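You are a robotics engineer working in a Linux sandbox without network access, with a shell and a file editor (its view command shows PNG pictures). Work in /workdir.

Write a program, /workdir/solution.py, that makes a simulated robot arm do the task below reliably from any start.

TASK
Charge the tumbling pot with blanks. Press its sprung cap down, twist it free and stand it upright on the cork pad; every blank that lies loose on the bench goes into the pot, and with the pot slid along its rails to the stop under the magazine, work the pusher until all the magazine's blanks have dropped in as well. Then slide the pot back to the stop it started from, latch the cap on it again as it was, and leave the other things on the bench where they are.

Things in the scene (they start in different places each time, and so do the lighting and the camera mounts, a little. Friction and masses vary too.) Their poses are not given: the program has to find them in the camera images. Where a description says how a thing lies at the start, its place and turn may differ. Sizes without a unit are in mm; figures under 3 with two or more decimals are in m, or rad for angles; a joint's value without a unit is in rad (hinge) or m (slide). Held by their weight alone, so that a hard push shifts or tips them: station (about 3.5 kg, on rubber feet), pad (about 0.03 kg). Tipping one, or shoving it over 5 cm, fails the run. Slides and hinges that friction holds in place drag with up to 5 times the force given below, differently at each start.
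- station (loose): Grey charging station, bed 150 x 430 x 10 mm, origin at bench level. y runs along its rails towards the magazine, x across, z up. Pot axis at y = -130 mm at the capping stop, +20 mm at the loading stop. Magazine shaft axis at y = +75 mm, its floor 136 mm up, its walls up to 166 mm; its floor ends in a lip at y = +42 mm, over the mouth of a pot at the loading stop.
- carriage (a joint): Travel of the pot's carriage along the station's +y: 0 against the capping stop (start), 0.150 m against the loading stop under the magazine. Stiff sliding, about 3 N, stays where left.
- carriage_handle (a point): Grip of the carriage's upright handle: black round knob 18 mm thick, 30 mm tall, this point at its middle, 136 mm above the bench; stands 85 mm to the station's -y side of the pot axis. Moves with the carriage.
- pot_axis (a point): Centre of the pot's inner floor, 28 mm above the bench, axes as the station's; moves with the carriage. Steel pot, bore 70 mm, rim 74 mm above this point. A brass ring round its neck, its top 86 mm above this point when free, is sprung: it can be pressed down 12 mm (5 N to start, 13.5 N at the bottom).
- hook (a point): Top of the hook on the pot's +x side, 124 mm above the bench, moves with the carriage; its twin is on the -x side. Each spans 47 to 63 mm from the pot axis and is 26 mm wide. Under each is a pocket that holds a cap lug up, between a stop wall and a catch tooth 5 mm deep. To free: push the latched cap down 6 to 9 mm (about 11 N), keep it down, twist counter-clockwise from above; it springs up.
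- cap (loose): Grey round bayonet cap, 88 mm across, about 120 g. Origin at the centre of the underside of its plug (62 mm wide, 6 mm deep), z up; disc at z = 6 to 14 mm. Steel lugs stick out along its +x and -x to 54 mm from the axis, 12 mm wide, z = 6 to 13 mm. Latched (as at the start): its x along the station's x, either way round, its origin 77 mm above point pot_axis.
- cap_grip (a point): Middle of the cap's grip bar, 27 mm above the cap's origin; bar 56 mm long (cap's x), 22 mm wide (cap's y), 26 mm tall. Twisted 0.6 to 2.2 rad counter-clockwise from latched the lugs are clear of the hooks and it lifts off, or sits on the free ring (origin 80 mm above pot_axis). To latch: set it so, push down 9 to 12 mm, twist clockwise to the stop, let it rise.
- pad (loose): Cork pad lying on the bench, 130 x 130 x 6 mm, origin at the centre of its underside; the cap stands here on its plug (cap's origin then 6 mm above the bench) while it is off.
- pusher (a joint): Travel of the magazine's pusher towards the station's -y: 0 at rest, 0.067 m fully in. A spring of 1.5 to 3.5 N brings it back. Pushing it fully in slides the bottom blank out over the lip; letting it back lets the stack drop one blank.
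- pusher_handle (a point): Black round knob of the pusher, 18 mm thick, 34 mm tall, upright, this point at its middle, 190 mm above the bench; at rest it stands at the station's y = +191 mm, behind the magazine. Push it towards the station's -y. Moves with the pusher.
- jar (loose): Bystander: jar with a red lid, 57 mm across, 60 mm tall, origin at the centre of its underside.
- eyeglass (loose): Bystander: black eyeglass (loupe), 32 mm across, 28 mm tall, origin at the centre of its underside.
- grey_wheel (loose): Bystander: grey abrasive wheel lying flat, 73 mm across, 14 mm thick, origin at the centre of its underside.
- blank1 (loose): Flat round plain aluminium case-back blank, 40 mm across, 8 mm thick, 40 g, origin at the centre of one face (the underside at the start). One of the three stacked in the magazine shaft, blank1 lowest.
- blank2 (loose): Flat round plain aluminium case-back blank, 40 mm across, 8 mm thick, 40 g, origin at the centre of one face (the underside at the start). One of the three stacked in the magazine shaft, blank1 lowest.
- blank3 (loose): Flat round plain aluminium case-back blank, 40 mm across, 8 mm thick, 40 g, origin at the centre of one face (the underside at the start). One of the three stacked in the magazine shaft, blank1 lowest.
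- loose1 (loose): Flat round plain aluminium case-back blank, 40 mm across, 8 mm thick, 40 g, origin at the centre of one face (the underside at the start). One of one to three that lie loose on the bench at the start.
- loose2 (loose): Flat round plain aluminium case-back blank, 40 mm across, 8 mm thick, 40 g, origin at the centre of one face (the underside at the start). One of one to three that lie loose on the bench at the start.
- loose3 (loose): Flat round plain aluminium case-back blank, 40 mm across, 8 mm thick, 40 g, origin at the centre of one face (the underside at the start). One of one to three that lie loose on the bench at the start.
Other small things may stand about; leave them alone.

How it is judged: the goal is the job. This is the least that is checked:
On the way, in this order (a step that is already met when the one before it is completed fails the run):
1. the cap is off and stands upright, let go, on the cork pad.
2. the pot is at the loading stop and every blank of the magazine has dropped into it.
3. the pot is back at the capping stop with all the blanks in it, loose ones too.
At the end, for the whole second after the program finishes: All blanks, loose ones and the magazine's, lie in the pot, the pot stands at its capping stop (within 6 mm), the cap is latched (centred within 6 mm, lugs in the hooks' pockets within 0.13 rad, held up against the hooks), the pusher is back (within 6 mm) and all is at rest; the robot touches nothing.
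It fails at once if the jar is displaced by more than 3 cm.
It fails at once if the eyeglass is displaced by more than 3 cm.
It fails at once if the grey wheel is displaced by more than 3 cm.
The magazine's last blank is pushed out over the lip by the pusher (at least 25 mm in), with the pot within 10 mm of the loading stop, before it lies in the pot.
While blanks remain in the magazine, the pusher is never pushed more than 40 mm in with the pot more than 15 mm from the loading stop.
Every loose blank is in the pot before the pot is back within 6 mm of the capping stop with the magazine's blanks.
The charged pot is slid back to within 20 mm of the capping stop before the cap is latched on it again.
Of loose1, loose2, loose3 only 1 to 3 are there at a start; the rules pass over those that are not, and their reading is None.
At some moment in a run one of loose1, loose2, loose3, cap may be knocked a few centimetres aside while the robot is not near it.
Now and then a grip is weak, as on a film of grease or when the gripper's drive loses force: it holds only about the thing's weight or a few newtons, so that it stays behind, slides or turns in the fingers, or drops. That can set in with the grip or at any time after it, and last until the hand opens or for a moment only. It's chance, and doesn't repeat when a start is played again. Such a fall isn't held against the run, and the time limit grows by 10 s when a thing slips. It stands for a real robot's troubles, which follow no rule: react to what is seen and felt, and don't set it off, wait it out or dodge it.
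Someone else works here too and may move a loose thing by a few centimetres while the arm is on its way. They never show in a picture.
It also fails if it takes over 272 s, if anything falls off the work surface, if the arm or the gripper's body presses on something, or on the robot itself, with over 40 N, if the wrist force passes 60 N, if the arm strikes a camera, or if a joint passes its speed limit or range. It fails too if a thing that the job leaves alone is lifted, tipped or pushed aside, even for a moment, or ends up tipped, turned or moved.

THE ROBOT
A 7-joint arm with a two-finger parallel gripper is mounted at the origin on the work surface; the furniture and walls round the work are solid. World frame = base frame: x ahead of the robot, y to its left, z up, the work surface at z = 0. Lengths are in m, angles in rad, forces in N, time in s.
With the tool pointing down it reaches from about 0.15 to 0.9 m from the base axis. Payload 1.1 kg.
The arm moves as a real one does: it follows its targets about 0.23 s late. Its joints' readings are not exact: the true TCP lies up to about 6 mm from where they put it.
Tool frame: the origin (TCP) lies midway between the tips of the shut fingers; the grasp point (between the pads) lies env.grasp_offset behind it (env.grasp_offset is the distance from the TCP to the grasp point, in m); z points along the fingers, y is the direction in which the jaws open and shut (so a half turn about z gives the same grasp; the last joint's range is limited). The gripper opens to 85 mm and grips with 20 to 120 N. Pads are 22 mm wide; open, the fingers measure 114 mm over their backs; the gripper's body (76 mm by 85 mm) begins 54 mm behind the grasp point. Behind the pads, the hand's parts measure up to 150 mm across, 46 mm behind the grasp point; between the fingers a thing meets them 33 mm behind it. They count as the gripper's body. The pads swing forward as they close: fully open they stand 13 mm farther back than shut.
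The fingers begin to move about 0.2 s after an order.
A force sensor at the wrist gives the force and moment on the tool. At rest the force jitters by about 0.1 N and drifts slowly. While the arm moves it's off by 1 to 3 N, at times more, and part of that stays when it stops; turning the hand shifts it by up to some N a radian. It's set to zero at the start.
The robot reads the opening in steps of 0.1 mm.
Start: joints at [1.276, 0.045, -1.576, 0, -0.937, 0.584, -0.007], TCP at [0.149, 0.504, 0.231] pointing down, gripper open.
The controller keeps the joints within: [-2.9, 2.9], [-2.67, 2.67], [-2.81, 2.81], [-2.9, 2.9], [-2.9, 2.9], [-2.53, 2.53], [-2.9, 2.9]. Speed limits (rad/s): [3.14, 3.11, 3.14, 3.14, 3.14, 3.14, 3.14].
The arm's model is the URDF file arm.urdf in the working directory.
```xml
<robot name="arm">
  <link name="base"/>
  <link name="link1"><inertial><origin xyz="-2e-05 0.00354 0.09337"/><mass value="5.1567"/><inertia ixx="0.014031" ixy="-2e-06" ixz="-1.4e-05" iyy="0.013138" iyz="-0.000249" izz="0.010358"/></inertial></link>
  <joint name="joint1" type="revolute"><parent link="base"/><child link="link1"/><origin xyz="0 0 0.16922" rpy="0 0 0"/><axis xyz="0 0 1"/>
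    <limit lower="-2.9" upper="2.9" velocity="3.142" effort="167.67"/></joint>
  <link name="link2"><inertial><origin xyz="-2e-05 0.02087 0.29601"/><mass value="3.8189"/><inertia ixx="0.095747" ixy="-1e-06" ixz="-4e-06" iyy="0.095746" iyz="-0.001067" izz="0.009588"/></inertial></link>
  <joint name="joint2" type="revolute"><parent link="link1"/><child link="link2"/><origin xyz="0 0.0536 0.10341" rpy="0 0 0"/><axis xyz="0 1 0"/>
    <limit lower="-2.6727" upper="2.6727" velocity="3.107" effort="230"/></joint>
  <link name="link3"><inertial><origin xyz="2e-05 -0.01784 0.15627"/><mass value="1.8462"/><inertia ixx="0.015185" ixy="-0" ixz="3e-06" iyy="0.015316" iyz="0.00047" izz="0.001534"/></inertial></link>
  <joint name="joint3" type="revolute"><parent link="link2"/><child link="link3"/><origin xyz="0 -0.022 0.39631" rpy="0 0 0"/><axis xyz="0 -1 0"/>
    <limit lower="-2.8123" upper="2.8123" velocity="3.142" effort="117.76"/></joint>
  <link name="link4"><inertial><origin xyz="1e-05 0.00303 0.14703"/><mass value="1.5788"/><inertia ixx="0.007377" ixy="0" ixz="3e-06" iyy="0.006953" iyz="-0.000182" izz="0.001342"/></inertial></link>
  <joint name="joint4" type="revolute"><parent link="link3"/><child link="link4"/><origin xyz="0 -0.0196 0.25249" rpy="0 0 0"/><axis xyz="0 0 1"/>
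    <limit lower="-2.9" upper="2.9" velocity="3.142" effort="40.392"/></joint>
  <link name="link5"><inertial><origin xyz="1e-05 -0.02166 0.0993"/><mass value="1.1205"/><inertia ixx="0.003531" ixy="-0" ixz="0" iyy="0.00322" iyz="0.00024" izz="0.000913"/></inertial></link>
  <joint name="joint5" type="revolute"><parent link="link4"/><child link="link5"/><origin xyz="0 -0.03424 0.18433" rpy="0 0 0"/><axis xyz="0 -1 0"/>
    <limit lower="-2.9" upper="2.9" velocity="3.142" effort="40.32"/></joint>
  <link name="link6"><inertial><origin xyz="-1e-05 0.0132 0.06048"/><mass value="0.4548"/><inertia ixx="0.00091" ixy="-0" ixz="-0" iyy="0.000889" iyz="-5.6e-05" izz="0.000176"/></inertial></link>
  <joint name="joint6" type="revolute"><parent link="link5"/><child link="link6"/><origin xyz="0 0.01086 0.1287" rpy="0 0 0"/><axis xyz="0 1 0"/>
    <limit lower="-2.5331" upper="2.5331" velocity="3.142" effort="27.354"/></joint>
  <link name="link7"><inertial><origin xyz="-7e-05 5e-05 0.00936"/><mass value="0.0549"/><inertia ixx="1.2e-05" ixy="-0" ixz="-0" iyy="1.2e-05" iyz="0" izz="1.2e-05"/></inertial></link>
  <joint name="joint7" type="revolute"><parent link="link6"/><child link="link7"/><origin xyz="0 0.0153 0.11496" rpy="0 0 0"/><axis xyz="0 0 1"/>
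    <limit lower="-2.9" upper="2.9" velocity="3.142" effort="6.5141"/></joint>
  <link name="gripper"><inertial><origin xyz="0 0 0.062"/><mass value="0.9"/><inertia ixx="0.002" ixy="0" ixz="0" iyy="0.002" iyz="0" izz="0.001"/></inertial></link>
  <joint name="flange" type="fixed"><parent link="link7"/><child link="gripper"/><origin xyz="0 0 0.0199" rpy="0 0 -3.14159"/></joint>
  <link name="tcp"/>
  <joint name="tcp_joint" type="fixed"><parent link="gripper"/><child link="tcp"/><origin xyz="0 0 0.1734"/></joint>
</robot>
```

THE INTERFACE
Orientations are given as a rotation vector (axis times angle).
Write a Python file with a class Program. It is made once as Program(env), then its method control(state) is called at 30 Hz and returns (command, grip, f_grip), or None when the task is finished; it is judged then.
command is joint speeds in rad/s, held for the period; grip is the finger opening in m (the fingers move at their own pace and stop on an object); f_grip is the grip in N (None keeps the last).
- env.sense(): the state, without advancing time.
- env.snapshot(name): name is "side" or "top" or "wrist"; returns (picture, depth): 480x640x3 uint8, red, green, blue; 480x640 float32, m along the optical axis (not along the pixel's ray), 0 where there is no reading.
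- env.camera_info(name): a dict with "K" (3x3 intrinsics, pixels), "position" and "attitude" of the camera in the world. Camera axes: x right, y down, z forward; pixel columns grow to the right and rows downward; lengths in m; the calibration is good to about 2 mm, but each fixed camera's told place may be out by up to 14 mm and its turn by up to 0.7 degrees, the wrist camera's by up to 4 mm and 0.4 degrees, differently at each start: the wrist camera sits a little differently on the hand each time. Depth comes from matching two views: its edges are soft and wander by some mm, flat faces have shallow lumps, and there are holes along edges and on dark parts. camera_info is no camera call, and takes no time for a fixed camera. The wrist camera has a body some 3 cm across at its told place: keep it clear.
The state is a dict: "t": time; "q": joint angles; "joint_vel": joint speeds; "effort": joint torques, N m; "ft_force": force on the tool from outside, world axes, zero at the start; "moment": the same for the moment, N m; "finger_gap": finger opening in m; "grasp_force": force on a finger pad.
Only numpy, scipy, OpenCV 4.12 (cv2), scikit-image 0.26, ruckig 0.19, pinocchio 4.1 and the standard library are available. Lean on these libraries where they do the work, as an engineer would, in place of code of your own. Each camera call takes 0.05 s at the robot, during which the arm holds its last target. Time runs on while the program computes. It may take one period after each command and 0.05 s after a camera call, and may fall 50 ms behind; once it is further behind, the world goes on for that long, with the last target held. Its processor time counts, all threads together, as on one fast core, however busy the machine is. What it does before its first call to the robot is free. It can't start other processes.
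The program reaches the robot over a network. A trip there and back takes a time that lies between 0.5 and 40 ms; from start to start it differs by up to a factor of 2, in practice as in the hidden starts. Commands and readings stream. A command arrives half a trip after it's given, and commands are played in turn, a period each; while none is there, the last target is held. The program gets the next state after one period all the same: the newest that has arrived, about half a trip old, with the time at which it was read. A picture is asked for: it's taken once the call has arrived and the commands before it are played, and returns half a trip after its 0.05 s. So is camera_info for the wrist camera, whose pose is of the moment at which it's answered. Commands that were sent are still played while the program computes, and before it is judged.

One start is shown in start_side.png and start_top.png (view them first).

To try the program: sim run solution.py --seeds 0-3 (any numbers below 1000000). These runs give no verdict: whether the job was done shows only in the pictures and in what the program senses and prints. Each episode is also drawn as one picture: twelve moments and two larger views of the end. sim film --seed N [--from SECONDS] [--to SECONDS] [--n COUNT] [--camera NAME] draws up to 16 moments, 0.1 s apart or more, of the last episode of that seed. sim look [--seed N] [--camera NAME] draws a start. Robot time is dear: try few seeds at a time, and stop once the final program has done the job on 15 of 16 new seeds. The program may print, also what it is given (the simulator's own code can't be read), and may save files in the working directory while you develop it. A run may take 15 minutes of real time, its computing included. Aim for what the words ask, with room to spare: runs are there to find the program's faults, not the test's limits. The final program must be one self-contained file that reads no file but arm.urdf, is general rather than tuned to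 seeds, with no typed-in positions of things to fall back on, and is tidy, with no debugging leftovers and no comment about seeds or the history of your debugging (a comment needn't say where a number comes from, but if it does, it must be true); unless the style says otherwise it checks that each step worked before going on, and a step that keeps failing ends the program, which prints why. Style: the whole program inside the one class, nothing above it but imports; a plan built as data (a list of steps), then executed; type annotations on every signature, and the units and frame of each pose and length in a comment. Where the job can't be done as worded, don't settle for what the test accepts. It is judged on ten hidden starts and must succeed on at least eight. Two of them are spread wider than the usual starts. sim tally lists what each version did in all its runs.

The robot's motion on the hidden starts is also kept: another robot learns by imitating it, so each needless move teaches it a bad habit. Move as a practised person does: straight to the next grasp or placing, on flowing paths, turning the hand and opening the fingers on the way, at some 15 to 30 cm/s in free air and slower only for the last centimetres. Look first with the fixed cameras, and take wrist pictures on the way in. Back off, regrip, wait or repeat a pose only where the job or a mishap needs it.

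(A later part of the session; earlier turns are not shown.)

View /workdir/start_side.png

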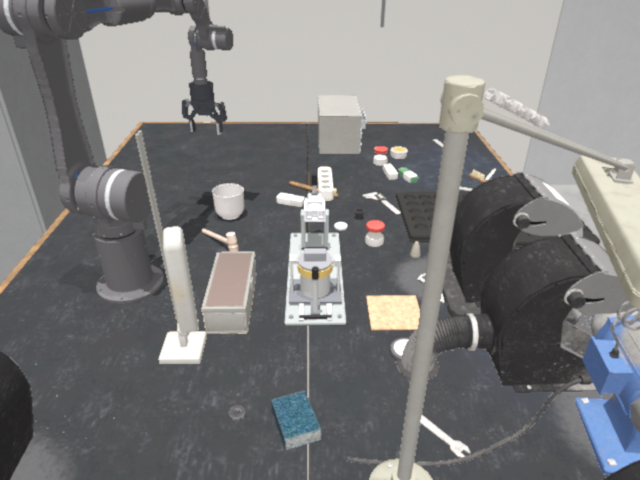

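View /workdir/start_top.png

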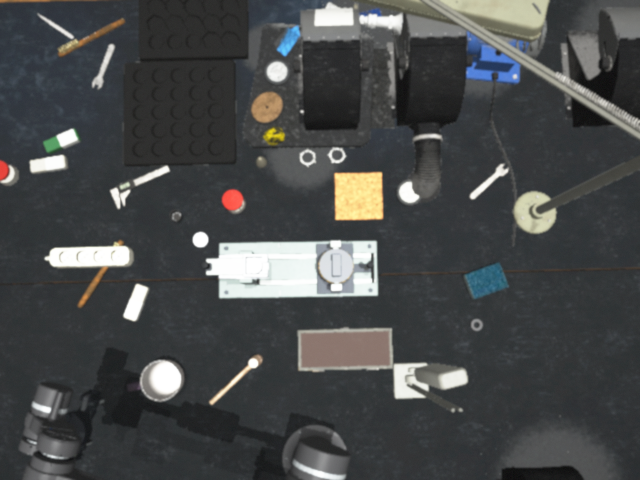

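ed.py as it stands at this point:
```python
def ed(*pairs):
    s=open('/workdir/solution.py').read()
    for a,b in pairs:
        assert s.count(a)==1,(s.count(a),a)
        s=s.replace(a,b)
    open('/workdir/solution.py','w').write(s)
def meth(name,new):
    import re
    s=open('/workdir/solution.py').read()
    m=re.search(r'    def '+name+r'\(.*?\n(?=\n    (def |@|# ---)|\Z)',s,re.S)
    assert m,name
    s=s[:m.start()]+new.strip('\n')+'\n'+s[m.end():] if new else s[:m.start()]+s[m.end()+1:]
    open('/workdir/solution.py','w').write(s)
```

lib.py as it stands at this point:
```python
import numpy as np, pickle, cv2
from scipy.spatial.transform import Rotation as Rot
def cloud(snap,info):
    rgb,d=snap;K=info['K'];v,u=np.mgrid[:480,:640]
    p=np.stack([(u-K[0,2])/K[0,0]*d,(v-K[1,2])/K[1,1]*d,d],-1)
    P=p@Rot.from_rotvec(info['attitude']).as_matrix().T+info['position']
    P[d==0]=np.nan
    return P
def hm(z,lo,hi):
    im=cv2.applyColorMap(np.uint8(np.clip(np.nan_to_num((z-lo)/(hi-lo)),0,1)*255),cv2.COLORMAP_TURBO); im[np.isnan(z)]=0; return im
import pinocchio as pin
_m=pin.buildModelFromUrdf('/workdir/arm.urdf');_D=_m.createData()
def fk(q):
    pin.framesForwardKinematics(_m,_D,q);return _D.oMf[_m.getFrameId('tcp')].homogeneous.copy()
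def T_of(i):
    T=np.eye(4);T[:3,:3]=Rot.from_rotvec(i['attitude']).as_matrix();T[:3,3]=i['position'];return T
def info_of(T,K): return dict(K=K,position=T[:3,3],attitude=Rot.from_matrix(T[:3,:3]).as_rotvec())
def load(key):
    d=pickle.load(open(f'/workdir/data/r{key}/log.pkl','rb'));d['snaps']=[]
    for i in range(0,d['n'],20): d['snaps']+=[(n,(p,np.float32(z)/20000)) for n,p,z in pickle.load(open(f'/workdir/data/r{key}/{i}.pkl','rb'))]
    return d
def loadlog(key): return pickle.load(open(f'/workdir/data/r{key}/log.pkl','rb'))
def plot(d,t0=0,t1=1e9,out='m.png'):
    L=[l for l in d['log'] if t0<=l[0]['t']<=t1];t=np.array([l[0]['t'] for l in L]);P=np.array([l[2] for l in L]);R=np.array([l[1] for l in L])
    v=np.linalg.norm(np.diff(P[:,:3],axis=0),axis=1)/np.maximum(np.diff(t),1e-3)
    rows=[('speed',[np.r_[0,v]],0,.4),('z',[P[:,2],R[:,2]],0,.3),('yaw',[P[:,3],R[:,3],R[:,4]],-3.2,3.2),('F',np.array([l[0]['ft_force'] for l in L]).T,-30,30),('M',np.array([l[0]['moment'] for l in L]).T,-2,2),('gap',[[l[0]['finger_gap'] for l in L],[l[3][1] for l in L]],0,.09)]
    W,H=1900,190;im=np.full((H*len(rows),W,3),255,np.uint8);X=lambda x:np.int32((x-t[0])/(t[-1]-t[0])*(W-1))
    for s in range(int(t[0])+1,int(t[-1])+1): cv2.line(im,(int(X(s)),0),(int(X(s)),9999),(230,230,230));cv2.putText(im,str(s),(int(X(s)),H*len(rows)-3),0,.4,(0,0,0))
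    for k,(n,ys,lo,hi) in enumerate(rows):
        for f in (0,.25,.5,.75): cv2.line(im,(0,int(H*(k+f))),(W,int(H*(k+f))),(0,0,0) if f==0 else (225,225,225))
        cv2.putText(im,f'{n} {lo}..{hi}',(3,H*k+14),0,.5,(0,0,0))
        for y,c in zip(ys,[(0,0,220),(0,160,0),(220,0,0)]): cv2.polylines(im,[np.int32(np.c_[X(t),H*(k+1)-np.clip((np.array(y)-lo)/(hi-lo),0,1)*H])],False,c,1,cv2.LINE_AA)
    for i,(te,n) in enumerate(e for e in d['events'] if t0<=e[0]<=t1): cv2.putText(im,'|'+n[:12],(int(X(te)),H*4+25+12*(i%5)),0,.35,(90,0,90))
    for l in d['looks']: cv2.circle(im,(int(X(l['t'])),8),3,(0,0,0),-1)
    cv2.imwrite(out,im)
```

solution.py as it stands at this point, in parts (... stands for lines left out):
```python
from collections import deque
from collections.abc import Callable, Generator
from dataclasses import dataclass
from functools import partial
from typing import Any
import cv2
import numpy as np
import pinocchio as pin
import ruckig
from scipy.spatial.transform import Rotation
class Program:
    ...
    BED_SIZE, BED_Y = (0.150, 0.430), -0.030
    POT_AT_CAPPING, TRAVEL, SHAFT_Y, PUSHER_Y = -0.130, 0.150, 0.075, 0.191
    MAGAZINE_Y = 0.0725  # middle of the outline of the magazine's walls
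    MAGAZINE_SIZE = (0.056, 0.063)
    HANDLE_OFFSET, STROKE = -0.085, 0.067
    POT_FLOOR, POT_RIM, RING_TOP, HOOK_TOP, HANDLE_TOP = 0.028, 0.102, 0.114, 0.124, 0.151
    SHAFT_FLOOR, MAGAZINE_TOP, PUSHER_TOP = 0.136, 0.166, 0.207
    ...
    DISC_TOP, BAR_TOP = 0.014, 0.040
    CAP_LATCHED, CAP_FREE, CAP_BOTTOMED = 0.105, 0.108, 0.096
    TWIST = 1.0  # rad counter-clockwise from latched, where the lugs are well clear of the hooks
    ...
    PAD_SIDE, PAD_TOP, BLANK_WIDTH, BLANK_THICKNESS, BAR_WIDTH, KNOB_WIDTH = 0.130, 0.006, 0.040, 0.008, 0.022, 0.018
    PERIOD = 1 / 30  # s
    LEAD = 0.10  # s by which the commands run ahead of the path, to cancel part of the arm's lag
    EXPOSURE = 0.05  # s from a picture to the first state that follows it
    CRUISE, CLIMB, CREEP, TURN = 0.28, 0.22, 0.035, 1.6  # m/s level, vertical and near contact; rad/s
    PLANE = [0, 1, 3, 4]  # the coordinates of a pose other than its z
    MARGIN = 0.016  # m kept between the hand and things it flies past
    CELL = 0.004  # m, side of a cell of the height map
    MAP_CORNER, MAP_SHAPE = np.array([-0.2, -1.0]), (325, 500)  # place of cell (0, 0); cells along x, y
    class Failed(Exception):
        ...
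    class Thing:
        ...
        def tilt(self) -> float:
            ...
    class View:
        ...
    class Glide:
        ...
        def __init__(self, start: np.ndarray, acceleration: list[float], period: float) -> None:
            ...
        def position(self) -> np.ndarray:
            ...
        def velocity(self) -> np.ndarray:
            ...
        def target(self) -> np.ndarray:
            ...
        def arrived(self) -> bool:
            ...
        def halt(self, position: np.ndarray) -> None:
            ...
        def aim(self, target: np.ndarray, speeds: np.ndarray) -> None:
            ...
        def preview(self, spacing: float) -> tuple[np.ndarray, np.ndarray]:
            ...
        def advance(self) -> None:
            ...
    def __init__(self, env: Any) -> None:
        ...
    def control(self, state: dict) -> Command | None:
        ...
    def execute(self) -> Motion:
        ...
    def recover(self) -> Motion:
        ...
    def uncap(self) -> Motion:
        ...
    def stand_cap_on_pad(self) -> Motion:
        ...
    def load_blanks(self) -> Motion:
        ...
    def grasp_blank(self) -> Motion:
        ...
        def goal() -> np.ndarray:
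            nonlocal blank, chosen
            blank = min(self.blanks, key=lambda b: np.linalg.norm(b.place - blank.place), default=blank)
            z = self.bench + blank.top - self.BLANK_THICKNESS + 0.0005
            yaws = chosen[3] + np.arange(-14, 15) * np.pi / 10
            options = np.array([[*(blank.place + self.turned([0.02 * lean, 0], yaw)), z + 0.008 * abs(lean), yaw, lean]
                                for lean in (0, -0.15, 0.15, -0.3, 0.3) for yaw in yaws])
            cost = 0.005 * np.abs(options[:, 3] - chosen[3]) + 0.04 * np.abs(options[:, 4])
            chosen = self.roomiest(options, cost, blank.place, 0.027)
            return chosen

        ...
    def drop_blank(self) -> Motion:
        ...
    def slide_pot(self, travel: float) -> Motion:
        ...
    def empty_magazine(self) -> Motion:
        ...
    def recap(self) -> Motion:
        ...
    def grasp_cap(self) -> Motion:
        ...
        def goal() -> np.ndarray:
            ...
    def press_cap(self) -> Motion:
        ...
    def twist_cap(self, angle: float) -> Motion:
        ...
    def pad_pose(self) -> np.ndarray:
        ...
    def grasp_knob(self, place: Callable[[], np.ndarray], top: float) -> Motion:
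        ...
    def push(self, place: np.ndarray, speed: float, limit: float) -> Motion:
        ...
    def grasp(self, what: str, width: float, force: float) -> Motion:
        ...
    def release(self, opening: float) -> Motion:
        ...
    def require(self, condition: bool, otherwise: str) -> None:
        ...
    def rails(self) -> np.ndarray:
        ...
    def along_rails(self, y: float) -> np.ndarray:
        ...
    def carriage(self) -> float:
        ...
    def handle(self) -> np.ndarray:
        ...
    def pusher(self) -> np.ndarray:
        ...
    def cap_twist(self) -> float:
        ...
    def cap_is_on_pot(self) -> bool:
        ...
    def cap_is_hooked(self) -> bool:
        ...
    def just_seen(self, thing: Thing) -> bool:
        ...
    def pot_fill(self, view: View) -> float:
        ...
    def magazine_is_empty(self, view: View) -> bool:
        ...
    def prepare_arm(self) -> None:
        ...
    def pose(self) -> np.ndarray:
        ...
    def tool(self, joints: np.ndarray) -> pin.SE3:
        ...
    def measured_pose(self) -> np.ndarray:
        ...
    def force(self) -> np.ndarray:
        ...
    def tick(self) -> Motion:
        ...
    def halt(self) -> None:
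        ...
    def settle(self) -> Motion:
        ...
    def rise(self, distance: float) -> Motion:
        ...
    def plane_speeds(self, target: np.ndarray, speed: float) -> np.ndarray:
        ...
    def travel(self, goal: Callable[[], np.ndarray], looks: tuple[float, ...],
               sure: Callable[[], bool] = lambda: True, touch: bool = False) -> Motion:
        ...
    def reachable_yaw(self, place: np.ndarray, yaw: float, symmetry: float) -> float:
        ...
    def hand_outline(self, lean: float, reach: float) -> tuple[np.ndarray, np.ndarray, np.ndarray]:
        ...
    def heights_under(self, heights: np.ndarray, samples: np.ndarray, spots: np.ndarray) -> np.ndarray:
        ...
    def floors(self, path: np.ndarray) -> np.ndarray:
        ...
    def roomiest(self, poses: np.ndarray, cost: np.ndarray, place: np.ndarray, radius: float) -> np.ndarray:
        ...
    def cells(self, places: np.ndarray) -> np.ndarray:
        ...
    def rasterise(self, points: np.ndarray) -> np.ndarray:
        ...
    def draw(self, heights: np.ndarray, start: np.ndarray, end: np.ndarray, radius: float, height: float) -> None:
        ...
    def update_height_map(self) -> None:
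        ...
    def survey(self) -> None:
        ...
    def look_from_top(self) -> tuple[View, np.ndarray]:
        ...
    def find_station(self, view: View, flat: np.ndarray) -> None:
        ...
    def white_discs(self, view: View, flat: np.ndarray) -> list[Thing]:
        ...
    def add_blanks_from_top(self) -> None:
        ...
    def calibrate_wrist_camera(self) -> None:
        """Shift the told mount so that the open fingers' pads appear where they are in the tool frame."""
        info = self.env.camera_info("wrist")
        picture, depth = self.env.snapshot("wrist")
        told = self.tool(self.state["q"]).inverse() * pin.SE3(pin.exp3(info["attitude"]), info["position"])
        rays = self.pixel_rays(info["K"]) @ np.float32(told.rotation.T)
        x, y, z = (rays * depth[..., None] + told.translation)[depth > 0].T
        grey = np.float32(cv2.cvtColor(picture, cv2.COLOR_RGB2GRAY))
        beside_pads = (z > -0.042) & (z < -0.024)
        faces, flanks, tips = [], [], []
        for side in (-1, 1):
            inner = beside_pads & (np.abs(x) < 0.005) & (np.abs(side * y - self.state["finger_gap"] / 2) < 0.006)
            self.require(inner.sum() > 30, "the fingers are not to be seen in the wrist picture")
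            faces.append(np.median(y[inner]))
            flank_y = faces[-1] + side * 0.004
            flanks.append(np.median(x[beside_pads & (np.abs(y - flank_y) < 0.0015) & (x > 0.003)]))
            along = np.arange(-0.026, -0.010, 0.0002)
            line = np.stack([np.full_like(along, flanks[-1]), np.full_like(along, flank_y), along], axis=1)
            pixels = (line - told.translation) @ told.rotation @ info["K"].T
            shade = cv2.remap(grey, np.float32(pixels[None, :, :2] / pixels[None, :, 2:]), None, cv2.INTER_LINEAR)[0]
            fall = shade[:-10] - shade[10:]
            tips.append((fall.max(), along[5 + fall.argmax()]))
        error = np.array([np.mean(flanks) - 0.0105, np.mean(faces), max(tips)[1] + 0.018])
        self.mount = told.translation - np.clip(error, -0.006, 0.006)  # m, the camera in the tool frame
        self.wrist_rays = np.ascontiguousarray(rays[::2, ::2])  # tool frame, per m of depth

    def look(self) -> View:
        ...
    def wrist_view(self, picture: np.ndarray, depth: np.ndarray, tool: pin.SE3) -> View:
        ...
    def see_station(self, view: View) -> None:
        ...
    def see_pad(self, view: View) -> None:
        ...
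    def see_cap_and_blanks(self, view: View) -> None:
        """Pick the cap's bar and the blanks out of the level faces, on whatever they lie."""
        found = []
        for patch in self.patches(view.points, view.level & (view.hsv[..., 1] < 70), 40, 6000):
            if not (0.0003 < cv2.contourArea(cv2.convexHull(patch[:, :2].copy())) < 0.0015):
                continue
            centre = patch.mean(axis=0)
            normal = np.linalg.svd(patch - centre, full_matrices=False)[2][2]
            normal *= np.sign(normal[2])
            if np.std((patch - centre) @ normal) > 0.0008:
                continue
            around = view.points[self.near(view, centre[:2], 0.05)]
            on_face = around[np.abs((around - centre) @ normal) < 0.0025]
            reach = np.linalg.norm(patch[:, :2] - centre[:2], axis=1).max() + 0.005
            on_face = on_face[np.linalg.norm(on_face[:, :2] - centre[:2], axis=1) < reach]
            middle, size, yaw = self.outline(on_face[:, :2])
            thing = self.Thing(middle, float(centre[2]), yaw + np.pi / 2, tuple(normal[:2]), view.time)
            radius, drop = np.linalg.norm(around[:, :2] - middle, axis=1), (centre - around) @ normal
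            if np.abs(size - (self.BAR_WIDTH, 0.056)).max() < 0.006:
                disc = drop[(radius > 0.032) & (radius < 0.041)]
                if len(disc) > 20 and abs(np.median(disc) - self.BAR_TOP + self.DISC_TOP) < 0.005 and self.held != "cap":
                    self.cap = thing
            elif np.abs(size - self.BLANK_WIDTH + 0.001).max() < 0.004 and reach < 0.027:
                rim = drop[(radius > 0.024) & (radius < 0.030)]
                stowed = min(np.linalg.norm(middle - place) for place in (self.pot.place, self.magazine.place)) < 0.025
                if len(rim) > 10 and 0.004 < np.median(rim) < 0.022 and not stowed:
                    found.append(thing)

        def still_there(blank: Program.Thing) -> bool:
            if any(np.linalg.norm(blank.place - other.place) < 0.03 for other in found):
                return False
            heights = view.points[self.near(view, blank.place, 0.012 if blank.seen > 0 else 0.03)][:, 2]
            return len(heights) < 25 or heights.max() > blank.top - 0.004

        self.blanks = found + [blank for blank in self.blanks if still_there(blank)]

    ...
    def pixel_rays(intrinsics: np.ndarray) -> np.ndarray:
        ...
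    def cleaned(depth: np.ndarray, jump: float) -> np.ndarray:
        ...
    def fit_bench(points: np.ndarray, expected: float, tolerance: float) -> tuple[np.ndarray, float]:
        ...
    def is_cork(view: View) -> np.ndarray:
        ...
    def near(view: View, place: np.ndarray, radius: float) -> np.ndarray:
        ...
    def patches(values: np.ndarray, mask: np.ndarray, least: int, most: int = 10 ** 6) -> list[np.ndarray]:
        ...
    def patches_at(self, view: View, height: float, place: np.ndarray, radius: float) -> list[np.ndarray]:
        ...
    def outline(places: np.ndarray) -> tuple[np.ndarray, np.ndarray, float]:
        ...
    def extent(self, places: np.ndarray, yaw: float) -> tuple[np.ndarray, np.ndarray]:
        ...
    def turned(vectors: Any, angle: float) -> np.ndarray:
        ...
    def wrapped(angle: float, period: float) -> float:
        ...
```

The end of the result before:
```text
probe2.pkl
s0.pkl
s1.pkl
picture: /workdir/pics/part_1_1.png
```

```bash
cd /workdir; python - <<'E'
from ed import *
ed(("max(tips)[1] + 0.018","max(tips)[1] + 0.0157"),("np.arange(-0.026, -0.010, 0.0002)","np.arange(-0.024, -0.008, 0.0002)"),
("self.BLANK_THICKNESS + 0.0005","self.BLANK_THICKNESS + 0.001"),
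("""                if len(disc) > 20 and abs(np.median(disc) - self.BAR_TOP + self.DISC_TOP) < 0.005 and self.held != "cap":
""","""                on_disc = np.abs(disc - self.BAR_TOP + self.DISC_TOP) < 0.003
                if on_disc.sum() > max(len(patch) / 2, 0.75 * len(disc)) and self.held != "cap":
"""))
E
cat > devtail.py <<'E'


import pickle as _pk, time as _tm, os as _os, traceback as _tb
_Base = Program
class _Env:
    def __init__(s, env): s.e=env; s.n=0; s.grasp_offset=env.grasp_offset; s.dir=None
    def sense(s): return s.e.sense()
    def put(s,k,v): _pk.dump((k,v),s.f); s.f.flush()
    def camera_info(s,n):
        r=s.e.camera_info(n)
        if s.dir is None:
            t=s.e.camera_info('top'); key='%.4f_%.4f'%tuple(t['position'][:2]); print('key',key)
            s.dir=f'/workdir/data/r{key}'; _os.makedirs(s.dir,exist_ok=True); s.f=open(s.dir+'/log.pkl','wb')
        s.put('infos',(n,r)); return r
    def snapshot(s,n):
        r=s.e.snapshot(n)
        with open(f'{s.dir}/{s.n}.pkl','wb') as f: _pk.dump((n,r),f)
        s.n+=1; s.put('snapnames',n); return r
class Program(_Base):
    def __init__(s, env):
        super().__init__(_Env(env))
        for n in 'uncap stand_cap_on_pad grasp_blank drop_blank slide_pot empty_magazine recap grasp_cap press_cap twist_cap grasp_knob push grasp release rise recover search'.split():
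            if hasattr(s,n): setattr(s,n,s._wrap(n,getattr(s,n)))
        s.plan=[(a,s._wrap('STEP '+a,b),c) for a,b,c in s.plan]
        s.hook()
    def hook(s): pass
    def _wrap(s,n,f):
        def g(*a,**k):
            s.env.put('events',(s.state['t'],n)); return (yield from f(*a,**k))
        return g
    def survey(s):
        super().survey(); print('mount',s.mount.round(4),'blanks',len(s.blanks)); s.env.put('mount',s.mount)
    def wrist_view(s,p,d,tool):
        s._tool=tool.homogeneous.copy(); return super().wrist_view(p,d,tool)
    def look(s,*a,**k):
        t=_tm.process_time(); v=super().look(*a,**k)
        s.env.put('looks',dict(t=v.time,i=s.env.n-1,tool=s._tool,held=s.held,bench=s.bench,yaw=s.yaw,cpu=_tm.process_time()-t,
            things={n:dict(vars(x)) for n,x in [('mag',s.magazine),('pot',s.pot),('cap',s.cap),('pad',s.pad)]+[('b%d'%i,b) for i,b in enumerate(s.blanks)]}))
        return v
    def control(s, st):
        try: r=super().control(st)
        except Exception: print(_tb.format_exc()); r=None
        if r is None: s.env.snapshot('top')
        else: s.env.put('log',(st,s.pose,s.measured_pose(),r,s.bench))
        return r
E
cat >> lib.py <<'E'
import collections,glob,os
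def load(key):
    d=collections.defaultdict(list);d['dir']=glob.glob(f'/workdir/data/r{key}*')[0];f=open(d['dir']+'/log.pkl','rb')
    while True:
        try:k,v=pickle.load(f)
        except Exception:break
        d[k].append(v)
    return d
def snap(d,i): return pickle.load(open(f"{d['dir']}/{i}.pkl",'rb'))[1]
def looks(d,t0=0,t1=1e9):
    for l in d['looks']:
        if t0<=l['t']<=t1:
            T=l['things'];r=np.array([-np.sin(l['yaw']),np.cos(l['yaw'])])
            print('%5.1f #%d'%(l['t'],l['i']),l['held'],l['tool'][:3,3].round(3),'bench %.4f yaw %.4f car %.4f nb %d cpu %.3f'%(l['bench'],l['yaw'],(T['pot']['place']-T['mag']['place'])@r+.2025,len(T)-4,l['cpu']),*[f"{n}{x['place'].round(4)}"+(f"h{x['top']:.4f} y{x['yaw']%np.pi:.2f} t{np.hypot(*x['normal']):.2f}" if n=='cap' else f"h{x['top']:.4f}" if n[0]=='b' else '') for n,x in T.items() if x['seen']==l['t']])
def sheet(d,ids,out='m2.png',cols=4):
    K=d['infos'][0][1]['K'];ims=[]
    for i in ids:
        im=snap(d,i)[0][...,::-1].copy();cv2.putText(im,str(i),(5,30),0,1,(0,255,255),2);ims.append(cv2.resize(im,(480,360)))
    while len(ims)%cols: ims.append(ims[0]*0)
    cv2.imwrite(out,np.vstack([np.hstack(ims[i:i+cols]) for i in range(0,len(ims),cols)]))
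np.set_printoptions(precision=4,suppress=True,linewidth=200)
E
cat > go.sh <<'E'
#!/bin/bash
cd /workdir; cat solution.py devtail.py > dev.py; sim run dev.py --seeds $1 | tee -a runs.txt
E
chmod +x go.sh; ./go.sh 1; python -c "
from lib import *
d=load('0.3638');plot(d);looks(d)"
```

View /workdir/m.png

```text
seed 1: ran (78.51 s)
  peaks (forces smoothed over 0.04 s; joint_speed as a share of its limit): {'wrist_N': 31.74, 'joint_speed': 0.48}; upsets: ['loose3 knocked at 41.1 s']
  printed:
    key 0.3638_-0.0033
    mount [ 0.0791  0.0125 -0.1405] blanks 3
    36.8 s, trouble trying to slide the pot to the loading stop: the pot has not reached the stop.
    54.1 s, trouble trying to slide the pot back to the capping stop: the pot has not reached the stop.
    67.5 s, trouble trying to latch the cap on the pot: the cap is not latched.
    72.3 s, trouble trying to latch the cap on the pot: the cap is not latched.
    Done: the pot is charged and capped.
seed 1 drawn, picture: /workdir/pics/film_6_1.png
1 run
  1.1 #2 None [0.242 0.354 0.233] bench -0.0044 yaw 0.1350 car 0.0000 nb 2 cpu 0.027
  1.6 #3 None [0.296 0.265 0.233] bench -0.0041 yaw 0.1350 car 0.0000 nb 2 cpu 0.029
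  2.1 #4 None [0.357 0.159 0.233] bench -0.0042 yaw 0.1350 car 0.0000 nb 2 cpu 0.030 mag[0.4954 0.0857] pad[0.6857 0.0871]
  2.7 #5 None [0.437 0.018 0.232] bench -0.0043 yaw 0.1272 car 0.0023 nb 2 cpu 0.040 mag[0.4969 0.0863] pot[ 0.5223 -0.1122]
  3.2 #6 None [ 0.492 -0.077  0.222] bench -0.0048 yaw 0.1272 car 0.0013 nb 2 cpu 0.045 pot[ 0.5229 -0.1132] cap[ 0.5236 -0.1131]h0.1452 y0.12 t0.01 pad[0.6849 0.0903]
  3.5 #7 None [ 0.52  -0.113  0.182] bench -0.0050 yaw 0.1272 car 0.0007 nb 2 cpu 0.033 pot[ 0.5229 -0.1138] cap[ 0.5235 -0.1134]h0.1452 y0.13 t0.00 pad[0.6847 0.091 ] b0[ 0.6177 -0.3703]h0.0081
  7.9 #8 cap [ 0.594 -0.024  0.18 ] bench -0.0054 yaw 0.1272 car 0.0007 nb 2 cpu 0.030 pad[0.6863 0.0914]
  8.3 #9 cap [0.641 0.039 0.148] bench -0.0071 yaw 0.1272 car 0.0007 nb 2 cpu 0.030 pad[0.6884 0.0945]
 10.4 #10 None [0.69  0.095 0.074] bench -0.0060 yaw 0.1272 car 0.0007 nb 2 cpu 0.031 cap[0.6893 0.094 ]h0.0459 y1.12 t0.00 pad[0.6876 0.0943]
 11.2 #11 None [0.643 0.184 0.106] bench -0.0058 yaw 0.1272 car 0.0007 nb 3 cpu 0.025 pad[0.687  0.0945] b0[0.6101 0.2753]h0.0080
 11.6 #12 None [0.589 0.283 0.106] bench -0.0057 yaw 0.1272 car 0.0007 nb 3 cpu 0.036 pad[0.6869 0.0949] b0[0.5294 0.4045]h0.0081 b1[0.6093 0.2751]h0.0080
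 12.1 #13 None [0.546 0.37  0.093] bench -0.0060 yaw 0.1272 car 0.0007 nb 3 cpu 0.033 pad[0.6868 0.0953] b0[0.5287 0.4041]h0.0081 b1[0.6082 0.2752]h0.0080
 12.4 #14 None [0.532 0.405 0.044] bench -0.0076 yaw 0.1272 car 0.0007 nb 3 cpu 0.044 cap[0.666  0.2491]h0.0262 y1.36 t0.02 b0[0.527  0.4047]h0.0081
 16.0 #15 blank [ 0.526 -0.015  0.225] bench -0.0048 yaw 0.1272 car 0.0004 nb 2 cpu 0.041 mag[0.4977 0.0867] pad[0.6874 0.0926] b0[ 0.6176 -0.3679]h0.0078
 17.6 #16 None [ 0.524 -0.114  0.123] bench -0.0050 yaw 0.1272 car 0.0004 nb 2 cpu 0.038 b0[ 0.6173 -0.37  ]h0.0080
 18.6 #17 None [ 0.548 -0.179  0.165] bench -0.0052 yaw 0.1272 car -0.0001 nb 2 cpu 0.040 pot[ 0.5241 -0.1141] b0[ 0.6171 -0.3696]h0.0080
 19.2 #18 None [ 0.591 -0.311  0.155] bench -0.0059 yaw 0.1272 car -0.0001 nb 2 cpu 0.031 b0[ 0.619  -0.3701]h0.0081
 19.5 #19 None [ 0.612 -0.365  0.099] bench -0.0078 yaw 0.1272 car -0.0001 nb 2 cpu 0.035 b0[ 0.6195 -0.3699]h0.0080
 19.8 #20 None [ 0.622 -0.373  0.043] bench -0.0062 yaw 0.1272 car -0.0001 nb 2 cpu 0.032 b0[ 0.6183 -0.3698]h0.0080
 22.3 #21 blank [ 0.576 -0.244  0.171] bench -0.0055 yaw 0.1272 car -0.0007 nb 1 cpu 0.040 pot[ 0.5246 -0.1147]
 24.0 #22 None [ 0.526 -0.115  0.122] bench -0.0051 yaw 0.1272 car -0.0007 nb 1 cpu 0.038
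 25.5 #23 None [0.568 0.087 0.182] bench -0.0052 yaw 0.1272 car -0.0007 nb 1 cpu 0.030 cap[0.6892 0.0932]h0.0460 y1.14 t0.01 pad[0.6873 0.0931] b0[0.6111 0.2745]h0.0081
 25.9 #24 None [0.587 0.183 0.152] bench -0.0070 yaw 0.1272 car -0.0007 nb 1 cpu 0.035 cap[0.6884 0.0958]h0.0460 y1.11 t0.01 pad[0.6867 0.0954] b0[0.6114 0.2769]h0.0081
 26.2 #25 None [0.6   0.251 0.096] bench -0.0057 yaw 0.1272 car -0.0007 nb 1 cpu 0.030 cap[0.6878 0.0948]h0.0459 y1.14 t0.00 pad[0.6857 0.0952] b0[0.6094 0.2752]h0.0080
 26.5 #26 None [0.609 0.276 0.05 ] bench -0.0058 yaw 0.1272 car -0.0007 nb 1 cpu 0.034 pad[0.6853 0.0952] b0[0.6087 0.2751]h0.0080
 30.2 #27 blank [0.556 0.015 0.186] bench -0.0051 yaw 0.1272 car 0.0004 nb 0 cpu 0.034 pot[ 0.5221 -0.114 ] cap[0.6901 0.0901]h0.0459 y1.15 t0.01 pad[0.6873 0.0915]
 31.9 #28 None [ 0.523 -0.114  0.123] bench -0.0050 yaw 0.1272 car 0.0004 nb 0 cpu 0.031 pad[0.6873 0.0915]
 32.0 #30 None [ 0.523 -0.114  0.122] bench -0.0051 yaw 0.1272 car 0.0004 nb 0 cpu 0.039 pad[0.6873 0.0915]
 32.9 #31 None [ 0.526 -0.148  0.167] bench -0.0050 yaw 0.1272 car -0.0003 nb 0 cpu 0.037 pot[ 0.5237 -0.1144] pad[0.6873 0.0913]
 36.8 #32 None [ 0.516 -0.048  0.122] bench -0.0050 yaw 0.1272 car 0.1560 nb 0 cpu 0.041 pad[0.6871 0.0922]
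 37.7 #33 None [ 0.516 -0.044  0.187] bench -0.0049 yaw 0.1272 car 0.1560 nb 0 cpu 0.036 pad[0.6871 0.0922]
 37.8 #34 None [ 0.517 -0.044  0.199] bench -0.0034 yaw 0.1272 car 0.1562 nb 0 cpu 0.028 mag[0.4975 0.0864] pad[0.6871 0.0922]
 38.4 #35 None [ 0.516 -0.044  0.197] bench -0.0049 yaw 0.1272 car 0.1564 nb 0 cpu 0.041 mag[0.4974 0.0862] pad[0.6871 0.0922]
 40.4 #36 None [ 0.516 -0.044  0.123] bench -0.0049 yaw 0.1272 car 0.1537 nb 0 cpu 0.025 pad[0.6871 0.0922]
 41.6 #37 None [0.506 0.069 0.224] bench -0.0048 yaw 0.1272 car 0.1537 nb 0 cpu 0.030 pad[0.6864 0.0952]
 41.9 #38 None [0.489 0.151 0.224] bench -0.0048 yaw 0.1272 car 0.1511 nb 0 cpu 0.041 mag[0.4961 0.0903] pot[0.5023 0.0393] pad[0.6865 0.0949]
 45.1 #39 knob [0.482 0.208 0.18 ] bench -0.0049 yaw 0.1272 car 0.1506 nb 0 cpu 0.029 mag[0.495  0.0906] pad[0.6859 0.0948]
 46.8 #40 knob [0.482 0.208 0.18 ] bench -0.0049 yaw 0.1272 car 0.1508 nb 0 cpu 0.033 mag[0.4952 0.0905] pad[0.6859 0.0948]
 48.4 #41 knob [0.482 0.208 0.18 ] bench -0.0049 yaw 0.1272 car 0.1509 nb 0 cpu 0.029 mag[0.4952 0.0904] pad[0.6857 0.0947]
 50.2 #42 None [0.503 0.047 0.222] bench -0.0047 yaw 0.1272 car 0.1509 nb 0 cpu 0.029 mag[0.498 0.087] pot[0.504  0.0357] pad[0.6864 0.0916]
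 50.6 #43 None [ 0.513 -0.041  0.194] bench -0.0049 yaw 0.1272 car 0.1491 nb 0 cpu 0.025 mag[0.4981 0.0888] pad[0.6863 0.092 ]
 54.1 #44 None [ 0.535 -0.2    0.123] bench -0.0052 yaw 0.1272 car -0.0058 nb 0 cpu 0.042
 55.0 #45 None [ 0.536 -0.203  0.187] bench -0.0052 yaw 0.1272 car -0.0013 nb 0 cpu 0.035 pot[ 0.5245 -0.1133] pad[0.6865 0.0913]
 55.1 #46 None [ 0.537 -0.204  0.199] bench -0.0053 yaw 0.1272 car -0.0017 nb 0 cpu 0.037 pot[ 0.5243 -0.1138] pad[0.6866 0.091 ]
 55.7 #47 None [ 0.536 -0.199  0.196] bench -0.0071 yaw 0.1272 car -0.0012 nb 0 cpu 0.027 pot[ 0.5244 -0.1132] pad[0.6866 0.091 ]
 58.0 #48 None [ 0.536 -0.197  0.121] bench -0.0052 yaw 0.1272 car -0.0008 nb 0 cpu 0.027
 58.1 #49 None [ 0.536 -0.197  0.121] bench -0.0052 yaw 0.1272 car -0.0008 nb 0 cpu 0.031
 59.1 #50 None [ 0.555 -0.164  0.166] bench -0.0052 yaw 0.1272 car -0.0008 nb 0 cpu 0.036 pad[0.6866 0.091 ]
 59.7 #51 None [ 0.632 -0.018  0.165] bench -0.0056 yaw 0.1272 car -0.0008 nb 0 cpu 0.028 cap[0.6909 0.0927]h0.0459 y1.14 t0.00 pad[0.6877 0.0929]
 60.1 #52 None [0.668 0.059 0.127] bench -0.0074 yaw 0.1272 car -0.0008 nb 0 cpu 0.051 cap[0.6904 0.0949]h0.0459 y1.12 t0.01 pad[0.6875 0.095 ]
 60.4 #53 None [0.688 0.092 0.078] bench -0.0058 yaw 0.1272 car -0.0008 nb 0 cpu 0.030 cap[0.69   0.0948]h0.0459 y1.12 t0.00 pad[0.6872 0.095 ]
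 63.0 #54 cap [ 0.611 -0.008  0.184] bench -0.0054 yaw 0.1272 car -0.0008 nb 0 cpu 0.035 pad[0.6875 0.0941]
 67.5 #55 None [ 0.527 -0.114  0.179] bench -0.0051 yaw 0.1272 car -0.0008 nb 0 cpu 0.042 pot[ 0.5234 -0.113 ] cap[ 0.5273 -0.1089]h0.1426 y0.15 t0.04 pad[0.6878 0.0929]
 68.1 #56 None [ 0.526 -0.113  0.264] bench -0.0049 yaw 0.1272 car -0.0007 nb 0 cpu 0.041 pot[ 0.5239 -0.1128] cap[ 0.5276 -0.1088]h0.1427 y0.12 t0.05 pad[0.6878 0.0929]
 68.2 #57 None [ 0.526 -0.113  0.276] bench -0.0034 yaw 0.1272 car 0.0009 nb 0 cpu 0.033 mag[0.4993 0.0874] cap[ 0.528 -0.109]h0.1426 y0.12 t0.05 pad[0.6878 0.0928]
 69.0 #58 None [ 0.528 -0.109  0.231] bench -0.0049 yaw 0.1272 car 0.0010 nb 0 cpu 0.036 pot[ 0.5239 -0.1126] cap[ 0.5272 -0.1086]h0.1427 y0.12 t0.05 pad[0.6878 0.0928]
 69.2 #59 None [ 0.528 -0.109  0.182] bench -0.0051 yaw 0.1272 car 0.0010 nb 0 cpu 0.047 pot[ 0.5232 -0.1127] cap[ 0.5271 -0.1089]h0.1426 y0.16 t0.04 pad[0.6878 0.0928]
 72.3 #60 None [ 0.529 -0.109  0.179] bench -0.0051 yaw 0.1272 car 0.0010 nb 0 cpu 0.030 pot[ 0.5234 -0.1127] cap[ 0.528  -0.1091]h0.1428 y0.12 t0.04 pad[0.6878 0.0928]
 72.9 #61 None [ 0.528 -0.109  0.264] bench -0.0049 yaw 0.1272 car 0.0011 nb 0 cpu 0.028 pot[ 0.5242 -0.1125] cap[ 0.5285 -0.1098]h0.1427 y0.12 t0.05 pad[0.6878 0.0928]
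 73.0 #62 None [ 0.528 -0.109  0.276] bench -0.0034 yaw 0.1296 car 0.0015 nb 0 cpu 0.035 mag[0.4983 0.0874] pot[ 0.5243 -0.1119] cap[ 0.5272 -0.1097]h0.1427 y0.12 t0.04 pad[0.6878 0.0928]
 73.8 #63 None [ 0.527 -0.11   0.232] bench -0.0049 yaw 0.1296 car 0.0004 nb 0 cpu 0.039 pot[ 0.5241 -0.1131] cap[ 0.5272 -0.1091]h0.1428 y0.12 t0.04 pad[0.6878 0.0928]
 74.0 #64 None [ 0.528 -0.11   0.183] bench -0.0050 yaw 0.1296 car 0.0009 nb 0 cpu 0.043 pot[ 0.5235 -0.1126] cap[ 0.5271 -0.1102]h0.1428 y0.13 t0.04 pad[0.6878 0.0928]
 76.9 #65 None [ 0.529 -0.111  0.178] bench -0.0051 yaw 0.1296 car 0.0013 nb 0 cpu 0.031 pot[ 0.5236 -0.1122] cap[ 0.5269 -0.1106]h0.1452 y0.12 t0.00 pad[0.6878 0.0928]
```

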